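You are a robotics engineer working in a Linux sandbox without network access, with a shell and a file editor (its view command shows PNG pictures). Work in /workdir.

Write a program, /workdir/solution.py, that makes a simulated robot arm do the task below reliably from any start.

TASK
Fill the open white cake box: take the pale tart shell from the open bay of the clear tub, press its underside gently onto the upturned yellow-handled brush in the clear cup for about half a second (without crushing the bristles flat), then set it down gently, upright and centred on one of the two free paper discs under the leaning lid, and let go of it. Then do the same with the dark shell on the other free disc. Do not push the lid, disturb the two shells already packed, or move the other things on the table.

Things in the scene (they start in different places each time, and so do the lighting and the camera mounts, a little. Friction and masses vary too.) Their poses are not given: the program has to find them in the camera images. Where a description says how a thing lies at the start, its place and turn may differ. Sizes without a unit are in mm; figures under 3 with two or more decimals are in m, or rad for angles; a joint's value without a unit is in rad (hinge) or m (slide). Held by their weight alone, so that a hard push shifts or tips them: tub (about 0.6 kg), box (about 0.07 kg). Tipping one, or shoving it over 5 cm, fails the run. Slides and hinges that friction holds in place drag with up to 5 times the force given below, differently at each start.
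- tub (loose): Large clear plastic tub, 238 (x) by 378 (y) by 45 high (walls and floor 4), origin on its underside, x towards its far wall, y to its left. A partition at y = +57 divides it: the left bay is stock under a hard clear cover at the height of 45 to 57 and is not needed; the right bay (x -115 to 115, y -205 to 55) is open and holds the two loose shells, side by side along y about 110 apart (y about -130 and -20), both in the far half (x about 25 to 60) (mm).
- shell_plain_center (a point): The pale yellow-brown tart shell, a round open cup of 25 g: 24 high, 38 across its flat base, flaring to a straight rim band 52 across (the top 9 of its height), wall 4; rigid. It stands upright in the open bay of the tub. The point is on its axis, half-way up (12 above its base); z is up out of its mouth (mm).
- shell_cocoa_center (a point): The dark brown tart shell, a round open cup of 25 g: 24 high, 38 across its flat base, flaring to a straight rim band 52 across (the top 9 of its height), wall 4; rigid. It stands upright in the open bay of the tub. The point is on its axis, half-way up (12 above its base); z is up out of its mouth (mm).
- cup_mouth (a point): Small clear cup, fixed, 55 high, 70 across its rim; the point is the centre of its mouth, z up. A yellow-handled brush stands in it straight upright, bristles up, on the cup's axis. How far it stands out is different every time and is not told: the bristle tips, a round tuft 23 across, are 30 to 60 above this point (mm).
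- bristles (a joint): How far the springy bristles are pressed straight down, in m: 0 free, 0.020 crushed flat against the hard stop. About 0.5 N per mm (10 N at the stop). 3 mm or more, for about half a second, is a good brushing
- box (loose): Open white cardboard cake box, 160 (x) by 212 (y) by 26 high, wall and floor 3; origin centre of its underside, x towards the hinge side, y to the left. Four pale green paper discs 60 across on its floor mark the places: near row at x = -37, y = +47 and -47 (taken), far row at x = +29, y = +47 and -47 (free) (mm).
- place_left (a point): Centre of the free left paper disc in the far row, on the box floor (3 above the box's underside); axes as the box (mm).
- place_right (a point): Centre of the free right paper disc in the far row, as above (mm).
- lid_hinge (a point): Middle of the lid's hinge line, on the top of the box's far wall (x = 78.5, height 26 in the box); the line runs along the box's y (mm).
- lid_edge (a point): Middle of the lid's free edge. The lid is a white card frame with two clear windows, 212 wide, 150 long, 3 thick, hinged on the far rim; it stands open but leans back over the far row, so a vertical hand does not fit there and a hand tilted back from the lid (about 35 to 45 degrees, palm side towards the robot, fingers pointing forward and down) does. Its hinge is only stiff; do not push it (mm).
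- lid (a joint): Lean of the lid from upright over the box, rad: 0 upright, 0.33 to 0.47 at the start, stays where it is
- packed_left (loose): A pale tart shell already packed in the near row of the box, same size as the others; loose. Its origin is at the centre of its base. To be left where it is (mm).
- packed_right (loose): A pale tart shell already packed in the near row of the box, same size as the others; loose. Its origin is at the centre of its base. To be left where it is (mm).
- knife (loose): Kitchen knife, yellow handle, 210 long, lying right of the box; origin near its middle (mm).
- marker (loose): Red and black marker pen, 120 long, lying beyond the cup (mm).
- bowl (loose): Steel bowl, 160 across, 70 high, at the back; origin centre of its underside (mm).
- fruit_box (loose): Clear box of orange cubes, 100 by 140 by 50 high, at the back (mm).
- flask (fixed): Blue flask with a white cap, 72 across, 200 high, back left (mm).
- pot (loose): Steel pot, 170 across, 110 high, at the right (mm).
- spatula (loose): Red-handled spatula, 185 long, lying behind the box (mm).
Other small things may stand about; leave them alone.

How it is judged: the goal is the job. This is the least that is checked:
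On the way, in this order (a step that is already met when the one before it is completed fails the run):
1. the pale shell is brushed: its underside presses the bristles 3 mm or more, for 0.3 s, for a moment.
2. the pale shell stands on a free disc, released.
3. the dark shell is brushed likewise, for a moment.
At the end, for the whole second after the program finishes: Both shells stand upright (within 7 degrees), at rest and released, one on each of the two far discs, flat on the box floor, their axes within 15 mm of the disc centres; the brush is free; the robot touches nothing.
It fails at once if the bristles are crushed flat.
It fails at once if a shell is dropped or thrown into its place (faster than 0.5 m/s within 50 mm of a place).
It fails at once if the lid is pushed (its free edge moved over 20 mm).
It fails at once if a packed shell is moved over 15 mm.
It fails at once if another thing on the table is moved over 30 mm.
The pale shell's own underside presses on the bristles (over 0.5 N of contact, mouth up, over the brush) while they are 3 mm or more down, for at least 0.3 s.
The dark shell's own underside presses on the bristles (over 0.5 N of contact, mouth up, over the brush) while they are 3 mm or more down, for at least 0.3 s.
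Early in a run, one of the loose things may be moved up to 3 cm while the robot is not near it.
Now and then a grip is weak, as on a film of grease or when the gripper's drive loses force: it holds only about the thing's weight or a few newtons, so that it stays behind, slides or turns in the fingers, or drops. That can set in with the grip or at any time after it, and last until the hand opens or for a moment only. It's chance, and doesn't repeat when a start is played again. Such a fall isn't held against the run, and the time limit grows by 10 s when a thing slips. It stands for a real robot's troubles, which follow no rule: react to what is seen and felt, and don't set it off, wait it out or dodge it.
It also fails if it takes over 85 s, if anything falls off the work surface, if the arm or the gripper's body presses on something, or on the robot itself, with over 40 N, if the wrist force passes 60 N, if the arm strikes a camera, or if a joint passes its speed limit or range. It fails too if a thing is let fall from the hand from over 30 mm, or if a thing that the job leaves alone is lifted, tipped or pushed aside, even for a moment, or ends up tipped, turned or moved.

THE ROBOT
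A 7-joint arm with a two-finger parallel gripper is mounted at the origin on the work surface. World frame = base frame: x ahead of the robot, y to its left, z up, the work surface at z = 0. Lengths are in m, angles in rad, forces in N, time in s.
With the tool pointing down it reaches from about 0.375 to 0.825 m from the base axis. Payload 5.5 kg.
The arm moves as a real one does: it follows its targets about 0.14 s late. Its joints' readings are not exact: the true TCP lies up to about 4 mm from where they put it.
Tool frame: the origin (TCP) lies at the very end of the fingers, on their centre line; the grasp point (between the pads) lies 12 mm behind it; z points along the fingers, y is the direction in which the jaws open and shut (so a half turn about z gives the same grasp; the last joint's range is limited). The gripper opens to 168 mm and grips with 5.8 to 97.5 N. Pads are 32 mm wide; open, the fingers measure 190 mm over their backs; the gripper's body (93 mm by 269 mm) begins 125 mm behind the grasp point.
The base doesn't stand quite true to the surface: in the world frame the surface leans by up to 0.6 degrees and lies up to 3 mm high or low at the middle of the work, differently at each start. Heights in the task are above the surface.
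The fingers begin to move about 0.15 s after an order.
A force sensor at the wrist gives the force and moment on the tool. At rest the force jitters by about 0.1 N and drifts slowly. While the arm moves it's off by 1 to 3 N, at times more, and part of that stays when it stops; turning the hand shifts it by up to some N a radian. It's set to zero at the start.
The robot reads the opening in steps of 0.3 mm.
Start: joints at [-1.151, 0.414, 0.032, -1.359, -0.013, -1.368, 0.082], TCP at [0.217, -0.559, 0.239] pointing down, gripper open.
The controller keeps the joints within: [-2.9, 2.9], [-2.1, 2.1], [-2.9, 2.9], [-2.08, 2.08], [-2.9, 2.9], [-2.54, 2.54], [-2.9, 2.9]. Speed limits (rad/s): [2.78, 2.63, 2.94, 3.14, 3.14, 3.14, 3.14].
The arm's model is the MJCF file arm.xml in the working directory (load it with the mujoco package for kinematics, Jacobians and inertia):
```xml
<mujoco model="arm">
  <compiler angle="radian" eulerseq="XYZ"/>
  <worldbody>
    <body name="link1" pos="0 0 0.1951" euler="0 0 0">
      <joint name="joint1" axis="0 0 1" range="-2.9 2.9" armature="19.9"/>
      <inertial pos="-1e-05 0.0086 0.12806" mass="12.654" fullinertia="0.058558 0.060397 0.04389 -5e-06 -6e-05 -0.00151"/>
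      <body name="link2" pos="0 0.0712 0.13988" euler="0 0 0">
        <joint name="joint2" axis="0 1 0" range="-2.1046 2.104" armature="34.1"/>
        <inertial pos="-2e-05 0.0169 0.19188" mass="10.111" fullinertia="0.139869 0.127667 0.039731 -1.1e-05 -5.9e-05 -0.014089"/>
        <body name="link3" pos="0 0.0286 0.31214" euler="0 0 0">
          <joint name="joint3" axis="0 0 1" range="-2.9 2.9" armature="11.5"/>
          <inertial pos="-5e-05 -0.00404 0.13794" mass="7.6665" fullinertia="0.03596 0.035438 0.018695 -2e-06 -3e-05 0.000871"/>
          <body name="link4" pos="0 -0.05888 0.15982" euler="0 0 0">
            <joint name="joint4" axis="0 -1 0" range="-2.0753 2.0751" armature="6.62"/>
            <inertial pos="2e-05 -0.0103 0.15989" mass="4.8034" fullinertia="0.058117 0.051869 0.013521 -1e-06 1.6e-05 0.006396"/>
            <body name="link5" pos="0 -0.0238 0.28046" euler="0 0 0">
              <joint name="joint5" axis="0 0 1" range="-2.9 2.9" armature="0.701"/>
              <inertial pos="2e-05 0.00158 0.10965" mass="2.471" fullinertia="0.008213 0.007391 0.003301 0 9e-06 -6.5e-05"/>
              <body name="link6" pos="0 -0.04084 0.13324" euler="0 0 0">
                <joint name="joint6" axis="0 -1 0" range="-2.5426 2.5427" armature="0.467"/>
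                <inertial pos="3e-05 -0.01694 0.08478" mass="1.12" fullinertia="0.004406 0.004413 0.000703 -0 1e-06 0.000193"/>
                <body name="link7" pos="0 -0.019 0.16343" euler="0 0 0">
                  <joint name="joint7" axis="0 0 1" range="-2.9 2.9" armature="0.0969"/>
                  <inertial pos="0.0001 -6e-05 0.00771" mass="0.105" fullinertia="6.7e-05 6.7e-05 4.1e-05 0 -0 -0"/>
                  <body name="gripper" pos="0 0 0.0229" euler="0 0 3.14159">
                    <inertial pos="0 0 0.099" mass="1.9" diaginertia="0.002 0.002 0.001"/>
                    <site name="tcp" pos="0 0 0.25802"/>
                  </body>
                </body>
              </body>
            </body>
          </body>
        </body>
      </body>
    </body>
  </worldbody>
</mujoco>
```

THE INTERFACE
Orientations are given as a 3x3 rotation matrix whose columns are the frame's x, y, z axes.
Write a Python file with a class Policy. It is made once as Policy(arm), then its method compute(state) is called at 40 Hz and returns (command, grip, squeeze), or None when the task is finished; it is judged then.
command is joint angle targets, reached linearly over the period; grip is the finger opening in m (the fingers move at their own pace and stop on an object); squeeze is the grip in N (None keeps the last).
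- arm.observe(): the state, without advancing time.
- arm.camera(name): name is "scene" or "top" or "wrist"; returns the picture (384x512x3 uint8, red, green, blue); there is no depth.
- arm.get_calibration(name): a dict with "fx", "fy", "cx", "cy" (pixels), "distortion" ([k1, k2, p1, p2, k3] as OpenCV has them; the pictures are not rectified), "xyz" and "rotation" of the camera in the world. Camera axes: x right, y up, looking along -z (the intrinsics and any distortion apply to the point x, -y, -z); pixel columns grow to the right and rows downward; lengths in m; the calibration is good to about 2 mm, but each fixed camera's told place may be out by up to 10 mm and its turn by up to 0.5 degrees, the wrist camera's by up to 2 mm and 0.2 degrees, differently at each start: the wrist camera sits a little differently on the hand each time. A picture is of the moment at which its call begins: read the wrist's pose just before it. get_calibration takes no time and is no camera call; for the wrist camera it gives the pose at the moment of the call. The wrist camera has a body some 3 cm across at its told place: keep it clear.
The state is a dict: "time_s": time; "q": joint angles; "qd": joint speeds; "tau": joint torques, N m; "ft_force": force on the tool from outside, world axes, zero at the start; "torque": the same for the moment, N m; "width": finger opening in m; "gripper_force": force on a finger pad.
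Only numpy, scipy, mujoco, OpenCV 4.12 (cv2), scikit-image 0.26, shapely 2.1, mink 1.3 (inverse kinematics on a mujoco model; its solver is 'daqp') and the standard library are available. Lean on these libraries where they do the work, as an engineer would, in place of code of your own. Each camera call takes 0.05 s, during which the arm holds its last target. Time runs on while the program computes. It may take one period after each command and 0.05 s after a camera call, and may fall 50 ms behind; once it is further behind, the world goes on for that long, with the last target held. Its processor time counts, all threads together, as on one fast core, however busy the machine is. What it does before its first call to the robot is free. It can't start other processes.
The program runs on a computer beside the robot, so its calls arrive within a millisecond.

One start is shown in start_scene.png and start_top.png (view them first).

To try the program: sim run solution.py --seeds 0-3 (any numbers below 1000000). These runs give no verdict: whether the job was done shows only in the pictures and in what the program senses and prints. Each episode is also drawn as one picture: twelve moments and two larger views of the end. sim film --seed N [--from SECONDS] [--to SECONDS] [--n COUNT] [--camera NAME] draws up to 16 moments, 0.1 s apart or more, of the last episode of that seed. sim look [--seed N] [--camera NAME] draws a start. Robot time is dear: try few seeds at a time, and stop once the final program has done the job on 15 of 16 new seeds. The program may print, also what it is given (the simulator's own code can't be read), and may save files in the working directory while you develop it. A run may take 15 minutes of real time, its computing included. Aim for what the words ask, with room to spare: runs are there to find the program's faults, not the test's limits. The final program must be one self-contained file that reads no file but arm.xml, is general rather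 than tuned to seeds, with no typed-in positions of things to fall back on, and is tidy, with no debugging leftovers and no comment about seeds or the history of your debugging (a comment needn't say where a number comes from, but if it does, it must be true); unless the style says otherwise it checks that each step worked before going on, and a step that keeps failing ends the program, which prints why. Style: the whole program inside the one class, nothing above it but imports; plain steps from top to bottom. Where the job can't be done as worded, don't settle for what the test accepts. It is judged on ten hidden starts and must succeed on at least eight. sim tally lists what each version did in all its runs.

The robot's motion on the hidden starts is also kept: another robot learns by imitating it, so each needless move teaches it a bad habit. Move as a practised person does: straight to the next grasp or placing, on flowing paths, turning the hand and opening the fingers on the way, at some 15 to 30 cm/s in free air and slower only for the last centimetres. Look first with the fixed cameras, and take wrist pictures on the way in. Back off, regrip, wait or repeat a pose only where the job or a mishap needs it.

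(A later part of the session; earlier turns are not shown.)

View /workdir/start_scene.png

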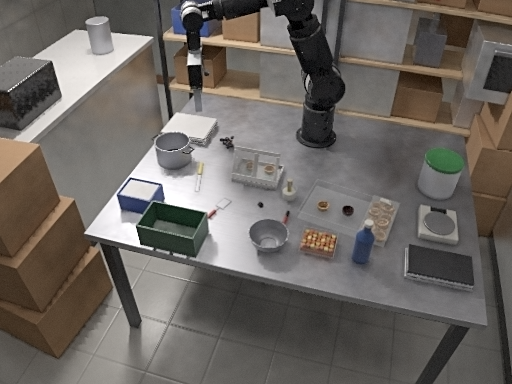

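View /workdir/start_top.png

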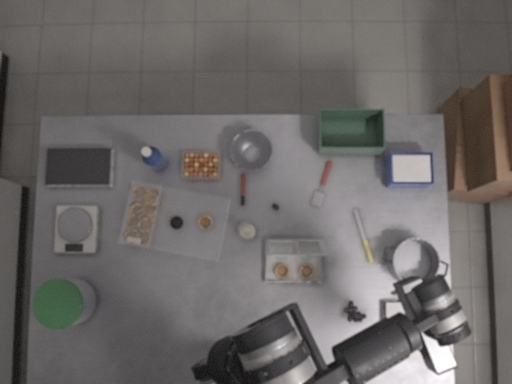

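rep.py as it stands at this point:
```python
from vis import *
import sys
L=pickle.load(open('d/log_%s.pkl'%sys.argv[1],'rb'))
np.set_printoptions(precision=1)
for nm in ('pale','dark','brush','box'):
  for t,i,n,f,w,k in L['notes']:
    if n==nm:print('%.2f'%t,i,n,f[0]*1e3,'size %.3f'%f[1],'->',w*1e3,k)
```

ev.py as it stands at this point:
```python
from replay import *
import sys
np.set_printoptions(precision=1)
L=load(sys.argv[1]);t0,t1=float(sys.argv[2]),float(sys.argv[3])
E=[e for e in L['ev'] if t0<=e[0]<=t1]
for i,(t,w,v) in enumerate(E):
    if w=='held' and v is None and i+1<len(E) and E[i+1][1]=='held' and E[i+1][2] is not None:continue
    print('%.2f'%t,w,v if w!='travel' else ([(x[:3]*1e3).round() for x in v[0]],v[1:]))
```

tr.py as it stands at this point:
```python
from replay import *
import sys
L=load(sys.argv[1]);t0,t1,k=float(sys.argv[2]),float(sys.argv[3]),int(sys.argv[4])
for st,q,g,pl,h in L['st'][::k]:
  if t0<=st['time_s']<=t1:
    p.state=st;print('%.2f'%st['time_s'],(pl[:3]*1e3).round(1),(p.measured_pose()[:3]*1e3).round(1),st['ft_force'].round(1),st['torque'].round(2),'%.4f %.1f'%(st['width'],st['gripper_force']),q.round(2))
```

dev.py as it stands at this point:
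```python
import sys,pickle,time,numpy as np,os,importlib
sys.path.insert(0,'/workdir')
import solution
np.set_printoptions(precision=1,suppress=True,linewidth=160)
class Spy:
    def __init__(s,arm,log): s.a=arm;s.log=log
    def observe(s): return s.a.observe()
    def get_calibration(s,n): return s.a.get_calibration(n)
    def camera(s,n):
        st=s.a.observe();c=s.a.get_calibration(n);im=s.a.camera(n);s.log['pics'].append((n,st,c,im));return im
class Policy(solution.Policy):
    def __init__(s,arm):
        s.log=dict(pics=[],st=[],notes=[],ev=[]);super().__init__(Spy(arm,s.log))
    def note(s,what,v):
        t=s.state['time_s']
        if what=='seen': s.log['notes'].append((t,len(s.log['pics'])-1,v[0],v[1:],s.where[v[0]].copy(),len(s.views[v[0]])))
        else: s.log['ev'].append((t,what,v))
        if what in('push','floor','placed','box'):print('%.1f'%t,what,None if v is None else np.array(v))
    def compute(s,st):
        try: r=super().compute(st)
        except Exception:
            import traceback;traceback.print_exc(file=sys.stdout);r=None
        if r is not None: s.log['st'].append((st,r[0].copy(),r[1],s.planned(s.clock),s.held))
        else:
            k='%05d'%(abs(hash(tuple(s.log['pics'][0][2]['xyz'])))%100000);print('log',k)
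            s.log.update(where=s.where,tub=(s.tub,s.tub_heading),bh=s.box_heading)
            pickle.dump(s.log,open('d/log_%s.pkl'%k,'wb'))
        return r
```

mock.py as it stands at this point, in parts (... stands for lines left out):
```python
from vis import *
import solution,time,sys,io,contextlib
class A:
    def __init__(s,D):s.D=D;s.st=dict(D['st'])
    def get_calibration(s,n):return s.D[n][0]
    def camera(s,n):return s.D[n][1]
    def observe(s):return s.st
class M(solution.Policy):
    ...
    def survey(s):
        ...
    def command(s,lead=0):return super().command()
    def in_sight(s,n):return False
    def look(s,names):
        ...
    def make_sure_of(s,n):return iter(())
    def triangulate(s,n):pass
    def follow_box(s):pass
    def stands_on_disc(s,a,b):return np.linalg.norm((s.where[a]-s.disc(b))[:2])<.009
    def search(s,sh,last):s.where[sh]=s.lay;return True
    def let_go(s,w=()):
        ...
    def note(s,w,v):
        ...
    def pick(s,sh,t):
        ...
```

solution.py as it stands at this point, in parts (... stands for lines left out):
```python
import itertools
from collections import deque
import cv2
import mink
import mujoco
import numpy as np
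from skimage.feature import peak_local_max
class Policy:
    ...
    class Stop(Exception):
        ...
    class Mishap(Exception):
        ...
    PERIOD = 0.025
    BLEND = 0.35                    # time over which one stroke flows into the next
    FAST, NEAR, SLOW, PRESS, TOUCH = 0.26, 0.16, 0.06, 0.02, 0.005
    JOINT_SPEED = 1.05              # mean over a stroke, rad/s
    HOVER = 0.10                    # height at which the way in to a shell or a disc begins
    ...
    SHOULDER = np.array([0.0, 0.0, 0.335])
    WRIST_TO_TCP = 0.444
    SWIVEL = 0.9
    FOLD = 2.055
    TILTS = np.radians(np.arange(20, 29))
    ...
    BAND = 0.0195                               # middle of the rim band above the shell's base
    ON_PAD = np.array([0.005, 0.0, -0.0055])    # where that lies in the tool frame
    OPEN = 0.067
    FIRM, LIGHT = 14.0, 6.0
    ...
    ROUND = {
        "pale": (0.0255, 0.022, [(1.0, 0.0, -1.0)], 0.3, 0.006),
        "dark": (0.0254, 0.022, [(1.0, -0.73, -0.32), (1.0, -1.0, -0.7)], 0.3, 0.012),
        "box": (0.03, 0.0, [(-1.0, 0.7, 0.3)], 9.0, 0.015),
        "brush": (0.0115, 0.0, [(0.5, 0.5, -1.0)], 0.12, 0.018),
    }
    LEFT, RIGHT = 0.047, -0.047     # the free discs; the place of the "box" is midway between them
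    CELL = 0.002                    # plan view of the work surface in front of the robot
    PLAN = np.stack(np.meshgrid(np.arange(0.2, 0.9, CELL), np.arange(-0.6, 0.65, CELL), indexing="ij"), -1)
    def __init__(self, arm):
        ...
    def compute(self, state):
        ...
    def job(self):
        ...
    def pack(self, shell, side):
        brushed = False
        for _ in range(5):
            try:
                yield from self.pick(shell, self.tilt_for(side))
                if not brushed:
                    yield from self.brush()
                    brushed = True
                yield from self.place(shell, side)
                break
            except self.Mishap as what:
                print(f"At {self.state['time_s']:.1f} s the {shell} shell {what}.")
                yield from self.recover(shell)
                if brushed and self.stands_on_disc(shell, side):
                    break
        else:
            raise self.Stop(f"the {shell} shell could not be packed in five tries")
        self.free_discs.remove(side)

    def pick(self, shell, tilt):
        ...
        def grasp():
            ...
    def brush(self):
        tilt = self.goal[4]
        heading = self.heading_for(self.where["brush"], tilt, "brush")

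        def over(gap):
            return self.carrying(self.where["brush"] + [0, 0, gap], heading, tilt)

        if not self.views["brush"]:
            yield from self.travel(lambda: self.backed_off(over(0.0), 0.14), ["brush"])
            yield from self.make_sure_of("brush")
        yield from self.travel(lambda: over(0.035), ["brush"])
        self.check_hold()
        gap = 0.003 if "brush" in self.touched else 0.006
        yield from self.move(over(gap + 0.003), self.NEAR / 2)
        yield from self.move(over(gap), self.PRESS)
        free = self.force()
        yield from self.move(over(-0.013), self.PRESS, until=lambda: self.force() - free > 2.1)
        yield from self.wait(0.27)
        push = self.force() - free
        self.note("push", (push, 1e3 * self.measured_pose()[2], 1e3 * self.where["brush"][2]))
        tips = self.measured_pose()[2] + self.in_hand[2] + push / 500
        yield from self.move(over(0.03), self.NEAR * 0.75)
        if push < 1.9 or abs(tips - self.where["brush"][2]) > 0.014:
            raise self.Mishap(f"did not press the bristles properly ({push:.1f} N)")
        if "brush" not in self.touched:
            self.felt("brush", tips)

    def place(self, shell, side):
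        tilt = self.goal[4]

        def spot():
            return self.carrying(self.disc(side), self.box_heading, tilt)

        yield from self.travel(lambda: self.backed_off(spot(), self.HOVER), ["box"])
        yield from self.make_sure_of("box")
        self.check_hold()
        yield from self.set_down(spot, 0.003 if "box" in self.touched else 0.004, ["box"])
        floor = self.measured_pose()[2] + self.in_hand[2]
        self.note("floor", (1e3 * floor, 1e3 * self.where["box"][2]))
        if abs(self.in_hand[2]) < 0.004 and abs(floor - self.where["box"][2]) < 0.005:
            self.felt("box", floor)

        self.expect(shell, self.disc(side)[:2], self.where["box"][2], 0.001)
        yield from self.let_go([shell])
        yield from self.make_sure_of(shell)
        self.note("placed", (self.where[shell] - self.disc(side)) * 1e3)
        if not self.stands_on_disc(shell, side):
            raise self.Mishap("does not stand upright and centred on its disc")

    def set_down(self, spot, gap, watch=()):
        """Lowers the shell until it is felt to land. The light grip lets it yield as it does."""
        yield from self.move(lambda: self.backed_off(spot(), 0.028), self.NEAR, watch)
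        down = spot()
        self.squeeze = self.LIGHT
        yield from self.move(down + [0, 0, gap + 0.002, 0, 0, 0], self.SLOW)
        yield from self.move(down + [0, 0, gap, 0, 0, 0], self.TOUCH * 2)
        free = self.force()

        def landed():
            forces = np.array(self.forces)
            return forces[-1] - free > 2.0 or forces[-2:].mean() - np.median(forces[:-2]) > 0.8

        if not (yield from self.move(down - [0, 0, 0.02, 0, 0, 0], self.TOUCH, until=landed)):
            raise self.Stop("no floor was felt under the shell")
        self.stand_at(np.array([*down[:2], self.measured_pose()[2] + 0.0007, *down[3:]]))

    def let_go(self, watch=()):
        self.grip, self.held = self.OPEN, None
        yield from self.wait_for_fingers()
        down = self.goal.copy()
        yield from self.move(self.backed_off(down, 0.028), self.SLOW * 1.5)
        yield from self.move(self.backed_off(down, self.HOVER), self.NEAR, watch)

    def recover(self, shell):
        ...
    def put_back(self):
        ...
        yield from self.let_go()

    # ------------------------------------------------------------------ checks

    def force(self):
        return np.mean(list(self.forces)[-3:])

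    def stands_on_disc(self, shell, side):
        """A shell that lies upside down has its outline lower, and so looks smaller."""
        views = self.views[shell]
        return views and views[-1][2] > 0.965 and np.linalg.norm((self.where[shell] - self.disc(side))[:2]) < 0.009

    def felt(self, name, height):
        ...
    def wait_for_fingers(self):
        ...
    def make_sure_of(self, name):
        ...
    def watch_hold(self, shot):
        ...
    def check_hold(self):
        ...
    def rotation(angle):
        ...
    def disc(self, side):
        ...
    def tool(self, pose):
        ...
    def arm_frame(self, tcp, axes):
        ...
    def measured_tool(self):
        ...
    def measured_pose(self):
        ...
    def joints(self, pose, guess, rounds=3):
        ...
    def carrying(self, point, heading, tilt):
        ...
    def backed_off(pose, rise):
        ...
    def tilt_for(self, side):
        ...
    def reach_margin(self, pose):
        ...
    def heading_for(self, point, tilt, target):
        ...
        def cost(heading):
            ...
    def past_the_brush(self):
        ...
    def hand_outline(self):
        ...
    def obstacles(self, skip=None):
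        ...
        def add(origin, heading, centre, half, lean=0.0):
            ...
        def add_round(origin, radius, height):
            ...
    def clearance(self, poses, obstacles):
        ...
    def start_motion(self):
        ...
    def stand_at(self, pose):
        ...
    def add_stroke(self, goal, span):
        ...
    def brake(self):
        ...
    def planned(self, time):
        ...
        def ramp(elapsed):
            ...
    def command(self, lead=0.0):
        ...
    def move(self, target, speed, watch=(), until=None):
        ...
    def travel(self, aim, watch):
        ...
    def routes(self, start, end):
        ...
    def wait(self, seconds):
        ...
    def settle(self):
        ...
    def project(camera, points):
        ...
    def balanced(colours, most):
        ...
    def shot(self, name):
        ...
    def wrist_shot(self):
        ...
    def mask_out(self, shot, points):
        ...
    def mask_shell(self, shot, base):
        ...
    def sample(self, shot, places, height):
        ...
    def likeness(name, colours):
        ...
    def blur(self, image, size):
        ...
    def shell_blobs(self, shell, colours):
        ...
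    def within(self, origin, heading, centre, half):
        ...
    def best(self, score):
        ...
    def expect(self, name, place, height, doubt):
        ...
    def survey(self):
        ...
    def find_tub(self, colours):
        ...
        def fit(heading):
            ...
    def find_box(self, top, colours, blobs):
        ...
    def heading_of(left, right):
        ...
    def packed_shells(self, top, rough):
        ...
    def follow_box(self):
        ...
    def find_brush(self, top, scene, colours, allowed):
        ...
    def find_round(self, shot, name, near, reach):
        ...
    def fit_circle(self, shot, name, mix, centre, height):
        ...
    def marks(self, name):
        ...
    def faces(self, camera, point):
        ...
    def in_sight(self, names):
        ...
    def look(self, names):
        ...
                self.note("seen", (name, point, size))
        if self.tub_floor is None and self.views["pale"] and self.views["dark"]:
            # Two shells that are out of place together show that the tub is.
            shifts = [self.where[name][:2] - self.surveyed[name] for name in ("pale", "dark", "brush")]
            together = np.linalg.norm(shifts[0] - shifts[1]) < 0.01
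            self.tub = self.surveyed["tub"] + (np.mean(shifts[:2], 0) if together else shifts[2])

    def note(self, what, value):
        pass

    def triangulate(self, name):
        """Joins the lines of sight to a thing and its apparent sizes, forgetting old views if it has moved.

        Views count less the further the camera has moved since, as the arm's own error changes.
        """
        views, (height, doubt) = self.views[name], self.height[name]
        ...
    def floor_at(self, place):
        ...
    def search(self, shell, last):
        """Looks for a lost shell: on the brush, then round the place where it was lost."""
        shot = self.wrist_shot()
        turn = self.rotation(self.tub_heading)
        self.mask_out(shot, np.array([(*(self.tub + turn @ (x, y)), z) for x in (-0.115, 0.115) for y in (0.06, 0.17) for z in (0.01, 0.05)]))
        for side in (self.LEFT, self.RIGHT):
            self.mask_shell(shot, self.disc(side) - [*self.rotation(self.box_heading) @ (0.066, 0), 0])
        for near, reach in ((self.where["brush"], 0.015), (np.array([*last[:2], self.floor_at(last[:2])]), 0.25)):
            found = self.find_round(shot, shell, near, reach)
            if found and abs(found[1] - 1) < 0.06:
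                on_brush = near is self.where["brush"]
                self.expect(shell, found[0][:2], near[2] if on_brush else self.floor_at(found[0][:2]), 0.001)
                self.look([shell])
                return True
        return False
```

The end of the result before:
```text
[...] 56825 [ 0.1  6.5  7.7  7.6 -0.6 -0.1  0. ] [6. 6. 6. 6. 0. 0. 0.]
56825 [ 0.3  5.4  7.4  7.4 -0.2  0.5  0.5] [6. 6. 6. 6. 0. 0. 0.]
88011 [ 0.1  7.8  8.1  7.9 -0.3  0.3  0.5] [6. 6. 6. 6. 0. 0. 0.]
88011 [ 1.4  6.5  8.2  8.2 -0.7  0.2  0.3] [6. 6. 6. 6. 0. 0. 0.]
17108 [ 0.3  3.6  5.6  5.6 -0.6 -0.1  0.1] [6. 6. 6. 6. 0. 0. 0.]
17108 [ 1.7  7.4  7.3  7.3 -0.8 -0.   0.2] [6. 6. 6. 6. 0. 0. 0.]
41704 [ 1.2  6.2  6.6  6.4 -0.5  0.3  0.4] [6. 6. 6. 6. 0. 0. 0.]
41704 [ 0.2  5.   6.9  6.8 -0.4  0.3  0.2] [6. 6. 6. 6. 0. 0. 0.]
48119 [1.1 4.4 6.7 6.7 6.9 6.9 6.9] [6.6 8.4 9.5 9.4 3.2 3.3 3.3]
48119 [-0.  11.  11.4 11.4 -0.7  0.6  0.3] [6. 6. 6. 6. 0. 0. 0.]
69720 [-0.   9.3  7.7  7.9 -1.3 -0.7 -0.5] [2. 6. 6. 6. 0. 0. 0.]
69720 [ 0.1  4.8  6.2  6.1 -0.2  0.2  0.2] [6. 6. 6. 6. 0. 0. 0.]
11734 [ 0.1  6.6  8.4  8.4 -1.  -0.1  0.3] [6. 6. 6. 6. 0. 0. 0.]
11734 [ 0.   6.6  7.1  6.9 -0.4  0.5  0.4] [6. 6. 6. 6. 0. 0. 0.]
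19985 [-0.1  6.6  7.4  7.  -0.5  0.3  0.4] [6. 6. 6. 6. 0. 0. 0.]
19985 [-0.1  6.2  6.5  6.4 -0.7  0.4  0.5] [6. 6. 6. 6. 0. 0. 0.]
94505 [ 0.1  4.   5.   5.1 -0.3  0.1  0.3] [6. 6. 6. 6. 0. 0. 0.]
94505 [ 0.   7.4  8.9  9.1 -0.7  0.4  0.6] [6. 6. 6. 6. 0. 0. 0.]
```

```bash
cd /workdir && python - <<'E'
import re
s=open('solution.py').read()
def rep(a,b):
    global s
    assert s.count(a)==1,(s.count(a),a)
    s=s.replace(a,b)
rep('''        """Lowers the shell until it is felt to land. The light grip lets it yield as it does."""''',
'''        """Lowers the shell until it lands. Returns False if a fingertip, not the shell, met the floor."""''')
rep('''self.measured_pose()[2] + 0.0007, *down[3:]]))
''','''self.measured_pose()[2] + 0.0007, *down[3:]]))
        yield from self.wait(0.04)
        if self.state["gripper_force"] < self.LIGHT + 0.8:
            return True
        self.grip = self.state["width"] + 0.003     # opening wide on the floor would drag the box along
        yield from self.move(self.goal + [0, 0, 0.004, 0, 0, 0], self.PRESS)
        yield from self.settle()
        return False
''')
rep('''        yield from self.set_down(spot, 0.003 if''','''        on_its_base = yield from self.set_down(spot, 0.003 if''')
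rep('if abs(self.in_hand[2]) < 0.004 and','if on_its_base and abs(self.in_hand[2]) < 0.004 and')
rep('''        if "brush" not in self.touched:
''','''        print(f"The {self.held} shell has pressed the bristles with {push:.1f} N.")
        if "brush" not in self.touched and abs(tips - self.where["brush"][2]) < 0.008:
''')
rep('''        self.free_discs.remove(side)
''','''        print(f"The {shell} shell stands {self.off_centre(shell, side) * 1000:.0f} mm from the centre of its disc.")
        self.free_discs.remove(side)
''')
rep('''    def stands_on_disc(self''','''    def off_centre(self, shell, side):
        return np.linalg.norm((self.where[shell] - self.disc(side))[:2])

    def stands_on_disc(self''')
rep('views[-1][2] > 0.965 and np.linalg.norm((self.where[shell] - self.disc(side))[:2]) < 0.009','views[-1][2] > 0.965 and self.off_centre(shell, side) < 0.009')
open('sdev.py','w').write(s)
E
cat > strip.py <<'E'
import re
s=open('sdev.py').read()
s=s.replace('''    def note(self, what, value):
        pass

''','')
s=re.sub(r'(?m)^ *self\.note\(.*\n','',s)
open('solution.py','w').write(s)
E
python strip.py; sed -i 's/^import solution$/import sdev as solution/' dev.py; grep -n "note" solution.py; awk 'length>125{print FILENAME": "FNR": "length}' solution.py; sed -n 85,300p solution.py
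```

```text
solution.py: 263: 132
solution.py: 394: 133
solution.py: 584: 130
solution.py: 759: 126
solution.py: 836: 128
solution.py: 844: 132
solution.py: 907: 133
solution.py: 929: 142
            return None

    # ------------------------------------------------------------------ the job

    def job(self):
        self.survey()
        self.start_motion()
        yield from self.move(self.past_the_brush(), self.FAST, ["box", "brush", "pale", "dark"])
        yield from self.pack("pale", self.RIGHT)
        yield from self.pack("dark", self.LEFT)
        yield from self.settle()
        print(f"Both shells brushed and packed in {self.state['time_s']:.1f} s.")

    def pack(self, shell, side):
        brushed = False
        for _ in range(5):
            try:
                yield from self.pick(shell, self.tilt_for(side))
                if not brushed:
                    yield from self.brush()
                    brushed = True
                yield from self.place(shell, side)
                break
            except self.Mishap as what:
                print(f"At {self.state['time_s']:.1f} s the {shell} shell {what}.")
                yield from self.recover(shell)
                if brushed and self.stands_on_disc(shell, side):
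                    break
        else:
            raise self.Stop(f"the {shell} shell could not be packed in five tries")
        print(f"The {shell} shell stands {self.off_centre(shell, side) * 1000:.0f} mm from the centre of its disc.")
        self.free_discs.remove(side)

    def pick(self, shell, tilt):
        planned = self.where[shell]
        heading = self.heading_for(planned, tilt, shell)

        def grasp():
            nonlocal heading, planned
            if np.linalg.norm(self.where[shell] - planned) > 0.012:
                planned = self.where[shell]
                heading = self.heading_for(planned, tilt, shell)
            return np.array([*self.where[shell], heading, tilt, self.SWIVEL])

        self.views[shell] = []
        others = ["dark"] if self.tub_floor is None else []
        yield from self.travel(lambda: self.backed_off(grasp(), self.HOVER), ["box", "brush", shell, *others])
        yield from self.make_sure_of(shell)
        if self.clearance([grasp(), self.backed_off(grasp(), 0.03)], self.obstacles(shell)) < 0.002:
            if tilt == 0:
                raise self.Stop(f"there is no room for the fingers beside the {shell} shell")
            yield from self.pick(shell, 0.0)
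            raise self.Mishap("stood too cramped for a tilted hand and is moved into the open")
        yield from self.move(lambda: self.backed_off(grasp(), 0.028), self.NEAR, [shell])
        yield from self.move(grasp, self.SLOW, [shell])
        yield from self.settle()

        self.grip, self.squeeze = 0.0, self.FIRM
        yield self.command()
        if self.tub_floor is None:
            self.tub_floor = self.where[shell][2]
            self.expect("dark", self.where["dark"][:2], self.tub_floor, 0.0006)
        if len(self.free_discs) == 2:
            self.follow_box()
        yield from self.wait_for_fingers()
        if abs(self.state["width"] - 0.051) > 0.004:
            raise self.Mishap(f"was not gripped by its rim (opening {self.state['width'] * 1000:.0f} mm)")
        self.held, start = shell, self.goal.copy()
        self.hold_views, self.hold_misses, self.in_hand = [], 0, np.zeros(3)
        self.look([])
        yield from self.move(self.goal + [0, 0, 0.02, 0, 0, 0], self.NEAR)
        yield from self.move(self.backed_off(start, 0.065), self.NEAR)

    def brush(self):
        tilt = self.goal[4]
        heading = self.heading_for(self.where["brush"], tilt, "brush")

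        def over(gap):
            return self.carrying(self.where["brush"] + [0, 0, gap], heading, tilt)

        if not self.views["brush"]:
            yield from self.travel(lambda: self.backed_off(over(0.0), 0.14), ["brush"])
            yield from self.make_sure_of("brush")
        yield from self.travel(lambda: over(0.035), ["brush"])
        self.check_hold()
        gap = 0.003 if "brush" in self.touched else 0.006
        yield from self.move(over(gap + 0.003), self.NEAR / 2)
        yield from self.move(over(gap), self.PRESS)
        free = self.force()
        yield from self.move(over(-0.013), self.PRESS, until=lambda: self.force() - free > 2.1)
        yield from self.wait(0.27)
        push = self.force() - free
        tips = self.measured_pose()[2] + self.in_hand[2] + push / 500
        yield from self.move(over(0.03), self.NEAR * 0.75)
        if push < 1.9 or abs(tips - self.where["brush"][2]) > 0.014:
            raise self.Mishap(f"did not press the bristles properly ({push:.1f} N)")
        print(f"The {self.held} shell has pressed the bristles with {push:.1f} N.")
        if "brush" not in self.touched and abs(tips - self.where["brush"][2]) < 0.008:
            self.felt("brush", tips)

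    def place(self, shell, side):
        tilt = self.goal[4]

        def spot():
            return self.carrying(self.disc(side), self.box_heading, tilt)

        yield from self.travel(lambda: self.backed_off(spot(), self.HOVER), ["box"])
        yield from self.make_sure_of("box")
        self.check_hold()
        on_its_base = yield from self.set_down(spot, 0.003 if "box" in self.touched else 0.004, ["box"])
        floor = self.measured_pose()[2] + self.in_hand[2]
        if on_its_base and abs(self.in_hand[2]) < 0.004 and abs(floor - self.where["box"][2]) < 0.005:
            self.felt("box", floor)

        self.expect(shell, self.disc(side)[:2], self.where["box"][2], 0.001)
        yield from self.let_go([shell])
        yield from self.make_sure_of(shell)
        if not self.stands_on_disc(shell, side):
            raise self.Mishap("does not stand upright and centred on its disc")

    def set_down(self, spot, gap, watch=()):
        """Lowers the shell until it lands. Returns False if a fingertip, not the shell, met the floor."""
        yield from self.move(lambda: self.backed_off(spot(), 0.028), self.NEAR, watch)
        down = spot()
        self.squeeze = self.LIGHT
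        yield from self.move(down + [0, 0, gap + 0.002, 0, 0, 0], self.SLOW)
        yield from self.move(down + [0, 0, gap, 0, 0, 0], self.TOUCH * 2)
        free = self.force()

        def landed():
            forces = np.array(self.forces)
            return forces[-1] - free > 2.0 or forces[-2:].mean() - np.median(forces[:-2]) > 0.8

        if not (yield from self.move(down - [0, 0, 0.02, 0, 0, 0], self.TOUCH, until=landed)):
            raise self.Stop("no floor was felt under the shell")
        self.stand_at(np.array([*down[:2], self.measured_pose()[2] + 0.0007, *down[3:]]))
        yield from self.wait(0.04)
        if self.state["gripper_force"] < self.LIGHT + 0.8:
            return True
        self.grip = self.state["width"] + 0.003     # opening wide on the floor would drag the box along
        yield from self.move(self.goal + [0, 0, 0.004, 0, 0, 0], self.PRESS)
        yield from self.settle()
        return False

    def let_go(self, watch=()):
        self.grip, self.held = self.OPEN, None
        yield from self.wait_for_fingers()
        down = self.goal.copy()
        yield from self.move(self.backed_off(down, 0.028), self.SLOW * 1.5)
        yield from self.move(self.backed_off(down, self.HOVER), self.NEAR, watch)

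    def recover(self, shell):
        """Gets the hand empty and clear, and finds the shell."""
        self.brake()
        if self.held and self.state["width"] > 0.046:
            try:
                yield from self.put_back()
            except self.Mishap:
                self.brake()
        below = self.measured_pose()
        self.grip, self.held = self.OPEN, None
        yield from self.wait_for_fingers()
        yield from self.move(self.backed_off(self.goal, max(self.HOVER - self.goal[2], 0.03)), self.NEAR)
        for swing in (None, 0.0, -0.3, 0.3):
            if swing is not None:
                bearing, radius = np.arctan2(below[1], below[0]) + swing, max(np.hypot(*below[:2]) - 0.12, 0.38)
                vantage = np.array([*self.rotation(bearing) @ (radius, 0), 0.24, bearing + 0.3, 0.1, self.SWIVEL])
                yield from self.travel(lambda: vantage, [])
            yield from self.settle()
            yield from self.wait(0.3)
            if self.search(shell, below):
                return
        raise self.Stop(f"the {shell} shell is nowhere to be seen standing upright")

    def put_back(self):
        """Sets the held shell down in the open part of the tub's bay, to be taken afresh."""
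        other = self.where["dark" if self.held == "pale" else "pale"]
        spots = [self.tub + self.rotation(self.tub_heading) @ (x, y) for x in (-0.03, 0.03) for y in (-0.11, -0.07, -0.03)]
        place = max(spots, key=lambda spot: min(np.linalg.norm(spot - other[:2]), 0.1) - 0.1 * np.linalg.norm(spot - self.goal[:2]))
        point, tilt = np.array([*place, self.tub_floor]), self.goal[4]
        down = self.carrying(point, self.heading_for(point, tilt, None), tilt)
        yield from self.travel(lambda: self.backed_off(down, self.HOVER), [])
        yield from self.set_down(lambda: down, 0.008)
        yield from self.let_go()

    # ------------------------------------------------------------------ checks

    def force(self):
        return np.mean(list(self.forces)[-3:])

    def off_centre(self, shell, side):
        return np.linalg.norm((self.where[shell] - self.disc(side))[:2])

    def stands_on_disc(self, shell, side):
        """A shell that lies upside down has its outline lower, and so looks smaller."""
        views = self.views[shell]
        return views and views[-1][2] > 0.965 and self.off_centre(shell, side) < 0.009

    def felt(self, name, height):
        """A height found by touch outweighs the camera's."""
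        self.touched.add(name)
        self.height[name] = height, 0.0005
        self.triangulate(name)

    def wait_for_fingers(self):
        end = self.clock + 1.2
        while self.clock < end:
            last = self.state["width"]
            yield self.command()
            width = self.state["width"]
            if self.grip > 0 and width > self.grip - 0.005:
                return
            if self.grip == 0 and self.state["gripper_force"] > 0.7 * self.FIRM and abs(width - last) < 0.0004:
                return

    def make_sure_of(self, name):
```

```bash
cd /workdir && awk 'length>120{print FNR": "$0}' sdev.py
```

```text
265:         spots = [self.tub + self.rotation(self.tub_heading) @ (x, y) for x in (-0.03, 0.03) for y in (-0.11, -0.07, -0.03)]
266:         place = max(spots, key=lambda spot: min(np.linalg.norm(spot - other[:2]), 0.1) - 0.1 * np.linalg.norm(spot - self.goal[:2]))
399:             q = self.joints(np.array([*self.disc(side), self.box_heading, tilt, self.SWIVEL]), q, 20 if tilt == self.TILTS[0] else 3)
474:             add(self.where["brush"], 0, (0, 0, 0), (0.012, 0.012, self.where["brush"][2] if self.views["brush"] else 0.115))
590:         routes = [[middle + [*outward * out, rise, 0, 0, 0]] for out in (0.0, 0.04) for rise in (0.0, 0.035, 0.07) if out or rise]
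671:             return np.clip(warm - 2 * np.maximum(0, ruddy - 0.62 * warm) - 3 * np.maximum(0, 0.2 * warm - ruddy), 0, 0.5)
728:             inner, outer = (np.clip((half - local) / 0.004 + 0.5, 0, 1).prod(-1) for half in ((0.105, 0.048), (0.12, 0.063)))
733:         score, self.tub_heading, middle = max(map(fit, rough + np.radians(np.arange(-4, 5))), key=lambda result: result[0])
765:             blobs = self.shell_blobs("pale", self.sample(top, near + grid, 0.02)[0]) * (np.linalg.norm(grid, axis=-1) < 0.047)
790:         strong = self.blur(np.maximum(np.maximum(red, green), blue) - np.minimum(np.minimum(red, green), blue), 0.005) > 0.17
843:             colours, seen = self.sample(shot, centre + (size * outline[:, None] + offsets)[..., None] * spokes[:, None], height)
851:                 change = np.linalg.solve(terms.T @ (terms * trust[:, None]) + np.diag([1e-3, 1e-3, 1e-5]), terms.T @ (trust * edge))
889:                 self.box_heading += (self.heading_of(left, right) - self.box_heading) * (0.7 if self.views[name] else 1.0)
918:             errors = np.column_stack([across, across, self.ROUND[name][4] * -rays[:, 2] * (1 + (slopes ** 2).sum(1)) + 0.02 * moved])
940:         self.mask_out(shot, np.array([(*(self.tub + turn @ (x, y)), z) for x in (-0.115, 0.115) for y in (0.06, 0.17) for z in (0.01, 0.05)]))
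```

```bash
cd /workdir && python - <<'E'
s=open('sdev.py').read()
def rep(a,b):
    global s
    assert s.count(a)==1,(s.count(a),a)
    s=s.replace(a,b)
rep('''        spots = [self.tub + self.rotation(self.tub_heading) @ (x, y) for x in (-0.03, 0.03) for y in (-0.11, -0.07, -0.03)]
        place = max(spots, key=lambda spot: min(np.linalg.norm(spot - other[:2]), 0.1) - 0.1 * np.linalg.norm(spot - self.goal[:2]))
        point, tilt = np.array([*place, self.tub_floor]), self.goal[4]
''','''        spots = self.tub + list(itertools.product((-0.03, 0.03), (-0.11, -0.07, -0.03))) @ self.rotation(-self.tub_heading)
        room, way = (np.linalg.norm(spots - point[:2], axis=1) for point in (other, self.goal))
        point, tilt = np.array([*spots[np.argmax(np.minimum(room, 0.1) - 0.1 * way)], self.tub_floor]), self.goal[4]
''')
rep('''        spots = self.tub + list(itertools.product((-0.03, 0.03), (-0.11, -0.07, -0.03))) @ self.rotation(-self.tub_heading)
''','''        turn = self.rotation(self.tub_heading)
        spots = np.array([self.tub + turn @ (x, y) for x in (-0.03, 0.03) for y in (-0.11, -0.07, -0.03)])
''')
rep('''            q = self.joints(np.array([*self.disc(side), self.box_heading, tilt, self.SWIVEL]), q, 20 if tilt == self.TILTS[0] else 3)
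''','''            pose = np.array([*self.disc(side), self.box_heading, tilt, self.SWIVEL])
            q = self.joints(pose, q, 20 if tilt == self.TILTS[0] else 3)
''')
rep('''            add(self.where["brush"], 0, (0, 0, 0), (0.012, 0.012, self.where["brush"][2] if self.views["brush"] else 0.115))
''','''            tips = self.where["brush"][2] if self.views["brush"] else 0.115
            add(self.where["brush"], 0, (0, 0, 0), (0.012, 0.012, tips))
''')
rep('''rise, 0, 0, 0]] for out in (0.0, 0.04)''','''rise, 0, 0, 0]]
                  for out in (0.0, 0.04)''')
rep('''            return np.clip(warm - 2 * np.maximum(0, ruddy - 0.62 * warm) - 3 * np.maximum(0, 0.2 * warm - ruddy), 0, 0.5)
''','''            off_hue = 2 * np.maximum(0, ruddy - 0.62 * warm) + 3 * np.maximum(0, 0.2 * warm - ruddy)
            return np.clip(warm - off_hue, 0, 0.5)
''')
rep('''.prod(-1) for half in''','''.prod(-1)
                            for half in''')
rep('''        score, self.tub_heading, middle = max(map(fit, rough + np.radians(np.arange(-4, 5))), key=lambda result: result[0])
''','''        fits = map(fit, rough + np.radians(np.arange(-4, 5)))
        score, self.tub_heading, middle = max(fits, key=lambda result: result[0])
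''')
rep('''0.02)[0]) * (np.linalg.norm(grid, axis=-1) < 0.047)
''','''0.02)[0])
            blobs *= np.linalg.norm(grid, axis=-1) < 0.047
''')
rep('''        strong = self.blur(np.maximum(np.maximum(red, green), blue) - np.minimum(np.minimum(red, green), blue), 0.005) > 0.17
''','''        spread = np.maximum(np.maximum(red, green), blue) - np.minimum(np.minimum(red, green), blue)
        strong = self.blur(spread, 0.005) > 0.17
''')
rep('''            colours, seen = self.sample(shot, centre + (size * outline[:, None] + offsets)[..., None] * spokes[:, None], height)
''','''            places = centre + (size * outline[:, None] + offsets)[..., None] * spokes[:, None]
            colours, seen = self.sample(shot, places, height)
''')
rep('''                change = np.linalg.solve(terms.T @ (terms * trust[:, None]) + np.diag([1e-3, 1e-3, 1e-5]), terms.T @ (trust * edge))
''','''                weighted = terms.T * trust
                change = np.linalg.solve(weighted @ terms + np.diag([1e-3, 1e-3, 1e-5]), weighted @ edge)
''')
rep('''                self.box_heading += (self.heading_of(left, right) - self.box_heading) * (0.7 if self.views[name] else 1.0)
''','''                weight = 0.7 if self.views[name] else 1.0
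                self.box_heading += weight * (self.heading_of(left, right) - self.box_heading)
''')
rep('''            errors = np.column_stack([across, across, self.ROUND[name][4] * -rays[:, 2] * (1 + (slopes ** 2).sum(1)) + 0.02 * moved])
''','''            along = self.ROUND[name][4] * -rays[:, 2] * (1 + (slopes ** 2).sum(1)) + 0.02 * moved
            errors = np.column_stack([across, across, along])
''')
rep('''        self.mask_out(shot, np.array([(*(self.tub + turn @ (x, y)), z) for x in (-0.115, 0.115) for y in (0.06, 0.17) for z in (0.01, 0.05)]))
''','''        stock = itertools.product((-0.115, 0.115), (0.06, 0.17), (0.01, 0.05))
        self.mask_out(shot, np.array([(*(self.tub + turn @ (x, y)), z) for x, y, z in stock]))
''')
open('sdev.py','w').write(s)
E
python strip.py; sed -i 's/^import solution,time/import sdev as solution,time/' mock.py; python mock.py a b | grep -E '^[0-9]|Stop' | cut -c1-120 | sed -n '6,13p'; sim run solution.py --seeds 100-103
```

```text
5 T36.2 [28, 0, 3, 28, 79, 28, 95] v 2.06 j7 t12.9 err 0.1mm 0.1deg low 0.0 q4 -1.986 q6 -1.07 q7 -2.41 clr 1@27.1 cpu 0
6 T42.8 [28, 0, 25, 28, 66, 23, 0, 29, 23, 54] v 2.31 j7 t12.0 err 1.1mm 2.4deg low 0.1 q4 -2.055 q6 -1.04 q7 -2.53 clr 
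7 T33.5 [28, 0, 47, 28, 72, 28, 83] v 2.23 j7 t11.8 err 0.1mm 0.1deg low 0.0 q4 -1.950 q6 -1.04 q7 -2.65 clr 1@25.3 cpu 
8 T25.0 [28, 7, 28, 93] v 1.63 j1 t0.9 err 0.1mm 0.1deg low 0.0 q4 -1.947 q6 -0.76 q7 -2.29 clr 1@16.8 cpu 0.33 0.046 []
9 T34.0 [28, 0, 53, 28, 61, 28, 93] v 1.88 j7 t11.9 err 0.1mm 0.1deg low 0.0 q4 -1.943 q6 -1.08 q7 -2.28 clr 1@26.0 cpu 
10 T36.0 [28, 96, 28, 0, 4, 28, 76] v 2.14 j7 t25.3 err 0.1mm 0.1deg low 0.0 q4 -1.995 q6 -1.10 q7 -2.56 clr 1@4.4 cpu 0
11 T44.2 [28, 0, 35, 28, 77, 26, 0, 22, 26, 76] v 2.26 j7 t4.0 err 0.6mm 1.5deg low 0.1 q4 -2.055 q6 -0.81 q7 -2.75 clr 
12 T24.6 [28, 53, 28, 90] v 1.51 j1 t0.9 err 0.1mm 0.1deg low 0.0 q4 -1.981 q6 -0.99 q7 -2.34 clr -2@4.5 cpu 0.29 0.025 
seed 100: ran (65.33 s, 0.2 s of it while the program computed)
  peaks (forces smoothed over 0.04 s; joint_speed as a share of its limit): {'wrist_N': 10.57, 'joint_speed': 0.66}
  printed:
    At 8.6 s the pale shell did not press the bristles properly (-1.0 N).
    At 20.8 s the pale shell did not press the bristles properly (-1.0 N).
    At 33.0 s the pale shell did not press the bristles properly (-0.8 N).
    At 45.4 s the pale shell did not press the bristles properly (-1.0 N).
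    At 57.6 s the pale shell did not press the bristles properly (-0.8 N).
    Stopped at 63.9 s: the pale shell could not be packed in five tries.
seed 101: stopped at 85.00 s: out of time (85.0 s, 0.21 s of it while the program computed)
  peaks (forces smoothed over 0.04 s; joint_speed as a share of its limit): {'wrist_N': 13.02, 'joint_speed': 0.65}
  printed:
    At 8.7 s the pale shell did not press the bristles properly (1.6 N).
    The pale shell has pressed the bristles with 1.9 N.
    The pale shell stands 0 mm from the centre of its disc.
    At 32.8 s the dark shell did not press the bristles properly (0.7 N).
    At 44.8 s the dark shell did not press the bristles properly (1.5 N).
    At 56.8 s the dark shell did not press the bristles properly (1.1 N).
    At 68.7 s the dark shell did not press the bristles properly (0.9 N).
    At 80.6 s the dark shell did not press the bristles properly (0.7 N).
seed 102: ran (25.34 s, 0.19 s of it while the program computed)
  peaks (forces smoothed over 0.04 s; joint_speed as a share of its limit): {'wrist_N': 9.1, 'joint_speed': 0.65}
  printed:
    The pale shell has pressed the bristles with 3.9 N.
    The pale shell stands 0 mm from the centre of its disc.
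    The dark shell has pressed the bristles with 3.8 N.
    The dark shell stands 2 mm from the centre of its disc.
    Both shells brushed and packed in 24.0 s.
seed 103: ran (25.57 s, 0.17 s of it while the program computed)
  peaks (forces smoothed over 0.04 s; joint_speed as a share of its limit): {'wrist_N': 8.08, 'joint_speed': 0.65}
  printed:
    The pale shell has pressed the bristles with 3.6 N.
    The pale shell stands 1 mm from the centre of its disc.
    The dark shell has pressed the bristles with 3.8 N.
    The dark shell stands 1 mm from the centre of its disc.
    Both shells brushed and packed in 24.3 s.
seed 100 drawn, picture: /workdir/pics/film_65_100.png
seed 101 drawn, picture: /workdir/pics/film_65_101.png
seed 102 drawn, picture: /workdir/pics/film_65_102.png
seed 103 drawn, picture: /workdir/pics/film_65_103.png
4 run
```

```bash
cd /workdir && cat > short.py <<'E'
import sys;sys.path.insert(0,'/workdir')
import dev
class Policy(dev.Policy):
    def recover(s,shell):
        raise s.Stop('short')
E
sim run short.py --seeds 100-101
```

View /workdir/pics/film_65_100.png

```text
seed 100: ran (6.7 s, 0.12 s of it while the program computed)
  peaks (forces smoothed over 0.04 s; joint_speed as a share of its limit): {'wrist_N': 3.06, 'joint_speed': 0.66}
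  printed:
    4.7 box [-0.1  0.2  0.  -0.1]
    At 5.4 s the pale shell has slipped out of the fingers.
    Stopped at 5.4 s: short.
    log 21226
seed 101: ran (9.9 s, 0.15 s of it while the program computed)
  peaks (forces smoothed over 0.04 s; joint_speed as a share of its limit): {'wrist_N': 3.18, 'joint_speed': 0.65}
  printed:
    5.0 box [ 0.4  1.2  1.4 -0.2]
    8.2 push [ 1.6 81.1 92.3]
    At 8.6 s the pale shell did not press the bristles properly (1.6 N).
    Stopped at 8.6 s: short.
    log 45573
seed 100 drawn, picture: /workdir/pics/film_67_100.png
seed 101 drawn, picture: /workdir/pics/film_67_101.png
2 run
```

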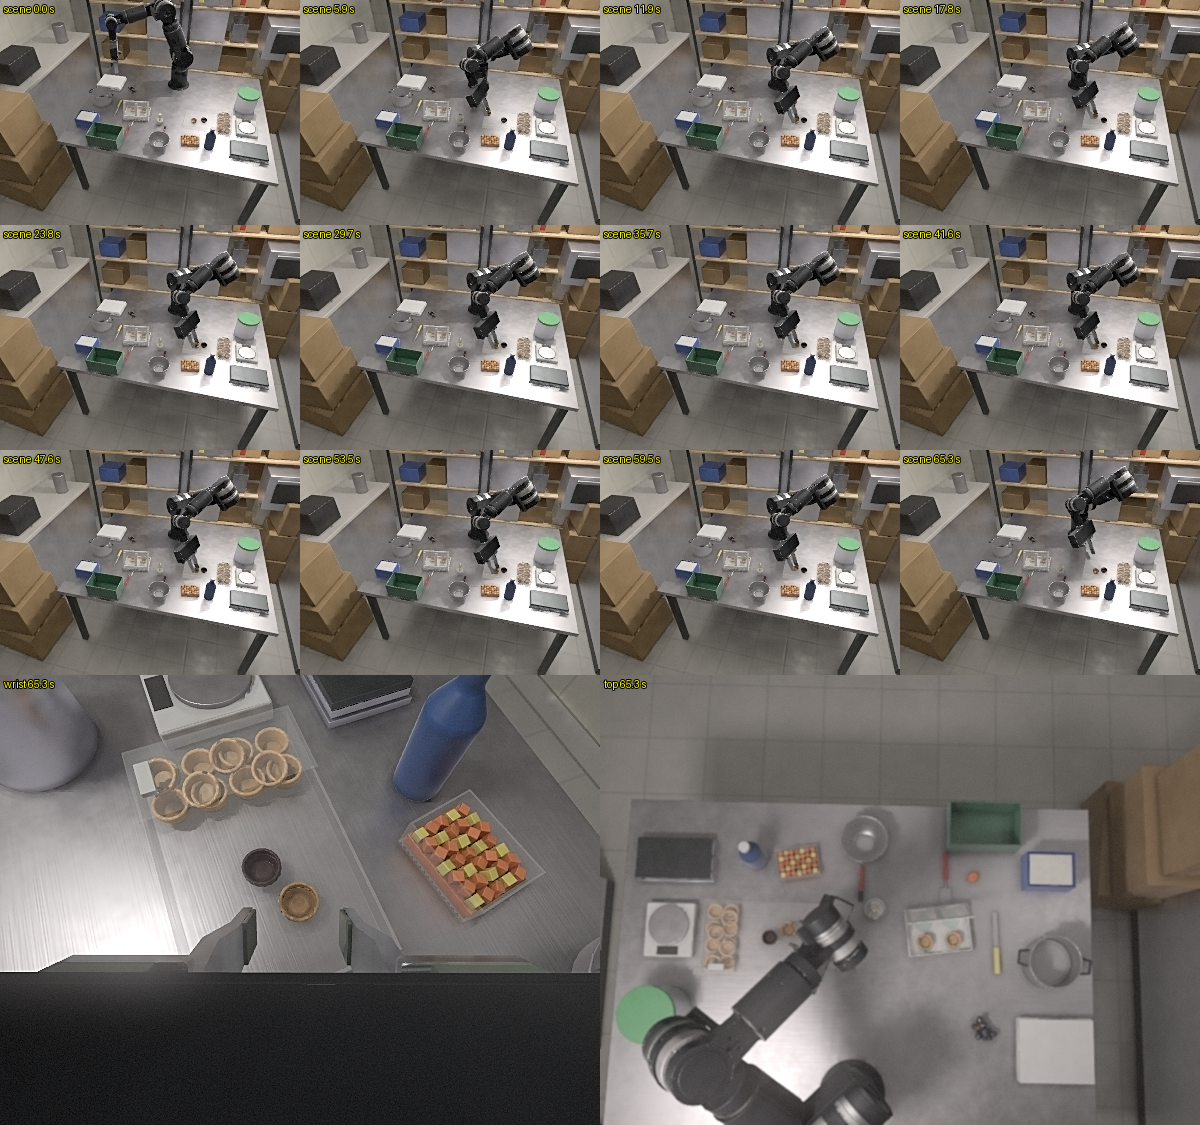

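```bash
cd /workdir && python rep.py 45573 | grep brush; python ev.py 45573 4 9; python tr.py 45573 6.6 8.6 2 | cut -c1-100; python rep.py 21226 | grep brush;  python rep.py 17108 | grep brush; python rep.py 11734 | grep brush;python rep.py 19985 | grep brush
```

```text
2.95 9 brush [650.4 -29.8 100. ] size 0.971 -> [655.  -30.2  92. ] 1
3.27 10 brush [655.2 -29.9  92. ] size 1.005 -> [654.9 -29.9  92.3] 2
4.95 box [ 0.4  1.2  1.4 -0.2]
5.22 held [ 0.6 -0.9 -0.5]
5.67 travel ([], (18.0, 18.0))
5.70 held [ 0.6 -0.9 -0.5]
6.03 held [ 0.6 -0.9 -0.8]
6.35 held [ 0.6 -0.9 -1.2]
8.25 push (np.float64(1.6356349499948502), np.float64(81.11908635821749), np.float64(92.33712696158106))
6.60 [636.4 -10.  119.9] [607.8  19.  108.9] [-0.7 -2.4 -1.1] [-0.8   0.58 -0.07] 0.0504 14.0 [ 0.33
6.65 [643.1 -17.5 122.1] [616.2   9.7 112.5] [-0.1 -2.3 -0.3] [-0.79  0.6  -0.07] 0.0504 14.0 [ 0.33
6.70 [648.2 -23.3 122.8] [624.4   0.5 116.1] [ 0.2 -1.4  0.1] [-0.78  0.62 -0.09] 0.0504 14.0 [ 0.32
6.75 [651.6 -27.1 121.9] [632.1  -8.1 119.4] [ 0.6 -1.9  0.4] [-0.75  0.6  -0.11] 0.0504 14.0 [ 0.32
6.80 [653.3 -29.  119.5] [638.8 -15.8 121.9] [ 0.8 -1.9  0.2] [-0.72  0.6  -0.12] 0.0504 14.0 [ 0.32
6.85 [653.9 -29.6 116. ] [644.  -22.5 123.3] [ 0.4 -2.1  1.1] [-0.69  0.6  -0.13] 0.0504 14.0 [ 0.32
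6.90 [653.9 -29.7 112.1] [647.7 -27.9 123.6] [ 0.2 -2.8  0.1] [-0.75  0.68 -0.13] 0.0504 14.0 [ 0.31
6.95 [653.9 -29.7 108.4] [650.7 -31.  122.9] [-0.5 -3.2 -0. ] [-0.77  0.75 -0.12] 0.0504 14.0 [ 0.31
7.00 [653.9 -29.7 105.3] [653.5 -31.5 121.3] [ 0.4 -2.   0.6] [-0.66  0.64 -0.11] 0.0504 14.0 [ 0.31
7.05 [653.9 -29.7 102.8] [655.1 -30.6 118.2] [ 1.  -1.5  0.4] [-0.6   0.65 -0.1 ] 0.0504 14.0 [ 0.31
7.10 [653.9 -29.7 100.9] [655.3 -29.5 113.8] [ 0.4 -1.5 -0.5] [-0.59  0.71 -0.08] 0.0504 14.0 [ 0.31
7.15 [653.9 -29.7  99.6] [654.7 -28.8 109.1] [-0.3 -1.6 -1.2] [-0.61  0.77 -0.06] 0.0504 14.0 [ 0.31
7.20 [653.9 -29.7  98.5] [654.1 -28.7 105.1] [-0.4 -1.3 -1.3] [-0.64  0.81 -0.04] 0.0504 14.0 [ 0.31
7.25 [653.9 -29.7  97.5] [653.6 -28.9 102. ] [-0.3 -1.5 -1.1] [-0.65  0.79 -0.05] 0.0504 14.0 [ 0.31
7.30 [653.9 -29.7  96.5] [653.5 -29.1  99.9] [-0.5 -1.4 -1.2] [-0.65  0.79 -0.04] 0.0504 14.0 [ 0.31
7.35 [653.9 -29.7  95.5] [653.5 -29.4  98.6] [-0.7 -1.4 -1. ] [-0.64  0.77 -0.06] 0.0504 14.0 [ 0.31
7.40 [653.9 -29.7  94.5] [653.7 -29.6  97.7] [-0.5 -1.6 -0.6] [-0.64  0.75 -0.07] 0.0504 14.0 [ 0.31
7.45 [653.9 -29.7  93.5] [653.9 -29.6  96.9] [-0.3 -1.5 -0.8] [-0.63  0.76 -0.05] 0.0504 14.0 [ 0.31
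7.50 [653.9 -29.7  92.5] [654.  -29.6  96.1] [-0.2 -1.5 -0.7] [-0.63  0.75 -0.06] 0.0504 14.0 [ 0.31
7.55 [653.9 -29.7  91.5] [654.  -29.6  95.1] [-0.4 -1.6 -0.6] [-0.63  0.75 -0.06] 0.0504 14.0 [ 0.31
7.60 [653.9 -29.7  90.5] [654.  -29.6  94.1] [-0.4 -1.4 -0.4] [-0.63  0.75 -0.05] 0.0504 14.0 [ 0.31
7.65 [653.9 -29.7  89.5] [654.  -29.6  93. ] [-0.4 -1.7 -0.8] [-0.63  0.77 -0.06] 0.0504 14.0 [ 0.31
7.70 [653.9 -29.7  88.5] [654.  -29.6  91.9] [-0.3 -1.4 -0.5] [-0.63  0.77 -0.06] 0.0504 14.0 [ 0.31
7.75 [653.9 -29.7  87.5] [653.9 -29.6  90.8] [-0.2 -1.5 -0.6] [-0.63  0.76 -0.06] 0.0504 14.0 [ 0.31
7.80 [653.9 -29.7  86.5] [653.9 -29.6  89.7] [-0.2 -1.5 -0.4] [-0.63  0.76 -0.06] 0.0504 14.0 [ 0.31
7.85 [653.9 -29.7  85.5] [653.9 -29.6  88.6] [-0.3 -1.4 -0.7] [-0.63  0.77 -0.06] 0.0504 14.0 [ 0.31
7.90 [653.9 -29.7  84.5] [653.9 -29.7  87.6] [-0.2 -1.7 -0.5] [-0.64  0.76 -0.06] 0.0504 14.0 [ 0.3 
7.95 [653.9 -29.7  83.5] [653.9 -29.7  86.6] [-0.5 -1.4 -0.6] [-0.63  0.77 -0.07] 0.0504 14.0 [ 0.3 
8.00 [653.9 -29.7  82.5] [653.9 -29.7  85.6] [-0.4 -1.4  0.2] [-0.59  0.73 -0.05] 0.0504 14.0 [ 0.3 
8.05 [653.9 -29.7  81.7] [653.9 -29.7  84.6] [-0.8 -1.5  0.6] [-0.56  0.71 -0.06] 0.0504 14.0 [ 0.3 
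8.10 [653.9 -29.7  80.9] [653.9 -29.7  83.7] [-0.9 -1.8  0.9] [-0.54  0.7  -0.03] 0.0504 14.0 [ 0.3 
8.15 [653.9 -29.7  80.4] [653.9 -29.7  82.7] [-0.9 -1.8  1.5] [-0.51  0.67 -0.05] 0.0504 14.0 [ 0.3 
8.20 [653.9 -29.7  80.2] [653.9 -29.7  81.8] [-0.6 -2.   2. ] [-0.49  0.63 -0.05] 0.0504 14.0 [ 0.3 
8.25 [653.9 -29.7  80. ] [653.9 -29.7  81.1] [-0.6 -2.   2.2] [-0.48  0.58 -0.06] 0.0504 14.0 [ 0.3 
8.30 [653.9 -29.7  80.4] [653.9 -29.7  80.6] [-0.6 -2.1  2.3] [-0.48  0.54 -0.07] 0.0504 14.0 [ 0.3 
8.35 [653.9 -29.7  81.6] [653.9 -29.7  80.3] [-0.6 -2.1  2.5] [-0.47  0.54 -0.08] 0.0504 14.0 [ 0.3 
8.40 [653.9 -29.7  83.9] [653.9 -29.7  80.2] [-0.6 -2.   2.6] [-0.47  0.51 -0.09] 0.0504 14.0 [ 0.3 
8.45 [653.9 -29.7  87.6] [653.9 -29.7  80.2] [-0.5 -2.1  2.7] [-0.47  0.5  -0.09] 0.0504 14.0 [ 0.31
8.50 [653.9 -29.7  92.4] [653.9 -29.7  80.2] [-0.5 -2.   2.9] [-0.45  0.49 -0.06] 0.0504 14.0 [ 0.31
8.55 [653.9 -29.7  98. ] [653.7 -29.9  80.4] [ 0.9 -0.8  1.1] [-0.22  0.29 -0.06] 0.0504 14.0 [ 0.31
2.02 6 brush [596.9 -56.6 100. ] size 1.075 -> [587.9 -64.8 118.2] 1
2.38 7 brush [590.5 -61.3 118.2] size 1.025 -> [592.2 -60.6 113.8] 2
3.08 9 brush [592.9 -52.3 113.8] size 1.104 -> [594.6 -53.8 109.8] 3
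1.91 6 brush [511.4  -3.4 100. ] size 1.019 -> [509.9  -6.5 104.8] 1
2.23 7 brush [510.3  -6.  104.8] size 0.993 -> [510.7  -5.2 102.9] 2
2.56 8 brush [511.2  -4.6 102.9] size 0.979 -> [511.6  -4.1 100. ] 3
2.91 9 brush [511.6  -5.4 100. ] size 1.033 -> [510.8  -5.2 103.9] 4
3.26 10 brush [510.   -4.9 103.9] size 1.028 -> [510.   -4.9 104.2] 5
27.96 43 brush [509.3  -6.6 104. ] size 0.994 -> [509.5  -6.3 103.8] 6
28.28 44 brush [509.4  -6.  103.8] size 0.995 -> [509.6  -5.9 103.8] 7
28.63 45 brush [509.3  -5.6 103.8] size 0.999 -> [509.5  -5.6 103.9] 8
1.54 5 brush [ 502.  -129.9  100. ] size 0.973 -> [ 504.6 -125.5   92.8] 1
1.87 6 brush [ 505.  -125.    92.8] size 0.991 -> [ 505.5 -124.3   90.9] 2
2.19 7 brush [ 506.1 -123.4   90.9] size 0.996 -> [ 506.4 -123.2   89.2] 3
2.54 8 brush [ 506.3 -123.1   89.2] size 1.001 -> [ 506.3 -123.1   89.3] 4
2.89 9 brush [ 506.4 -123.    89.3] size 1.017 -> [ 506.3 -122.8   89.9] 5
26.79 40 brush [ 505.5 -122.3   86.8] size 1.033 -> [ 505.7 -122.3   86.8] 6
27.12 41 brush [ 505.5 -123.3   86.8] size 1.017 -> [ 505.7 -123.1   86.8] 7
27.44 42 brush [ 505.6 -123.8   86.8] size 1.024 -> [ 505.8 -123.6   86.9] 8
27.79 43 brush [ 505.3 -123.3   86.9] size 1.021 -> [ 505.6 -123.4   86.9] 9
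2.45 6 brush [591.9  32.7 100. ] size 0.984 -> [593.8  34.5  95.6] 1
2.77 7 brush [594.1  34.4  95.6] size 1.018 -> [593.2  33.9  97.9] 2
3.12 8 brush [593.3  34.5  97.9] size 1.015 -> [593.1  34.4  98.3] 3
6.22 16 brush [592.5  34.8  98.3] size 1.035 -> [591.9  35.  100. ] 4
26.10 42 brush [590.3  32.2 100.2] size 1.002 -> [590.7  32.6 100. ] 5
41.40 59 brush [592.1  34.2 100. ] size 1.004 -> [592.   34.2 100.1] 6
```

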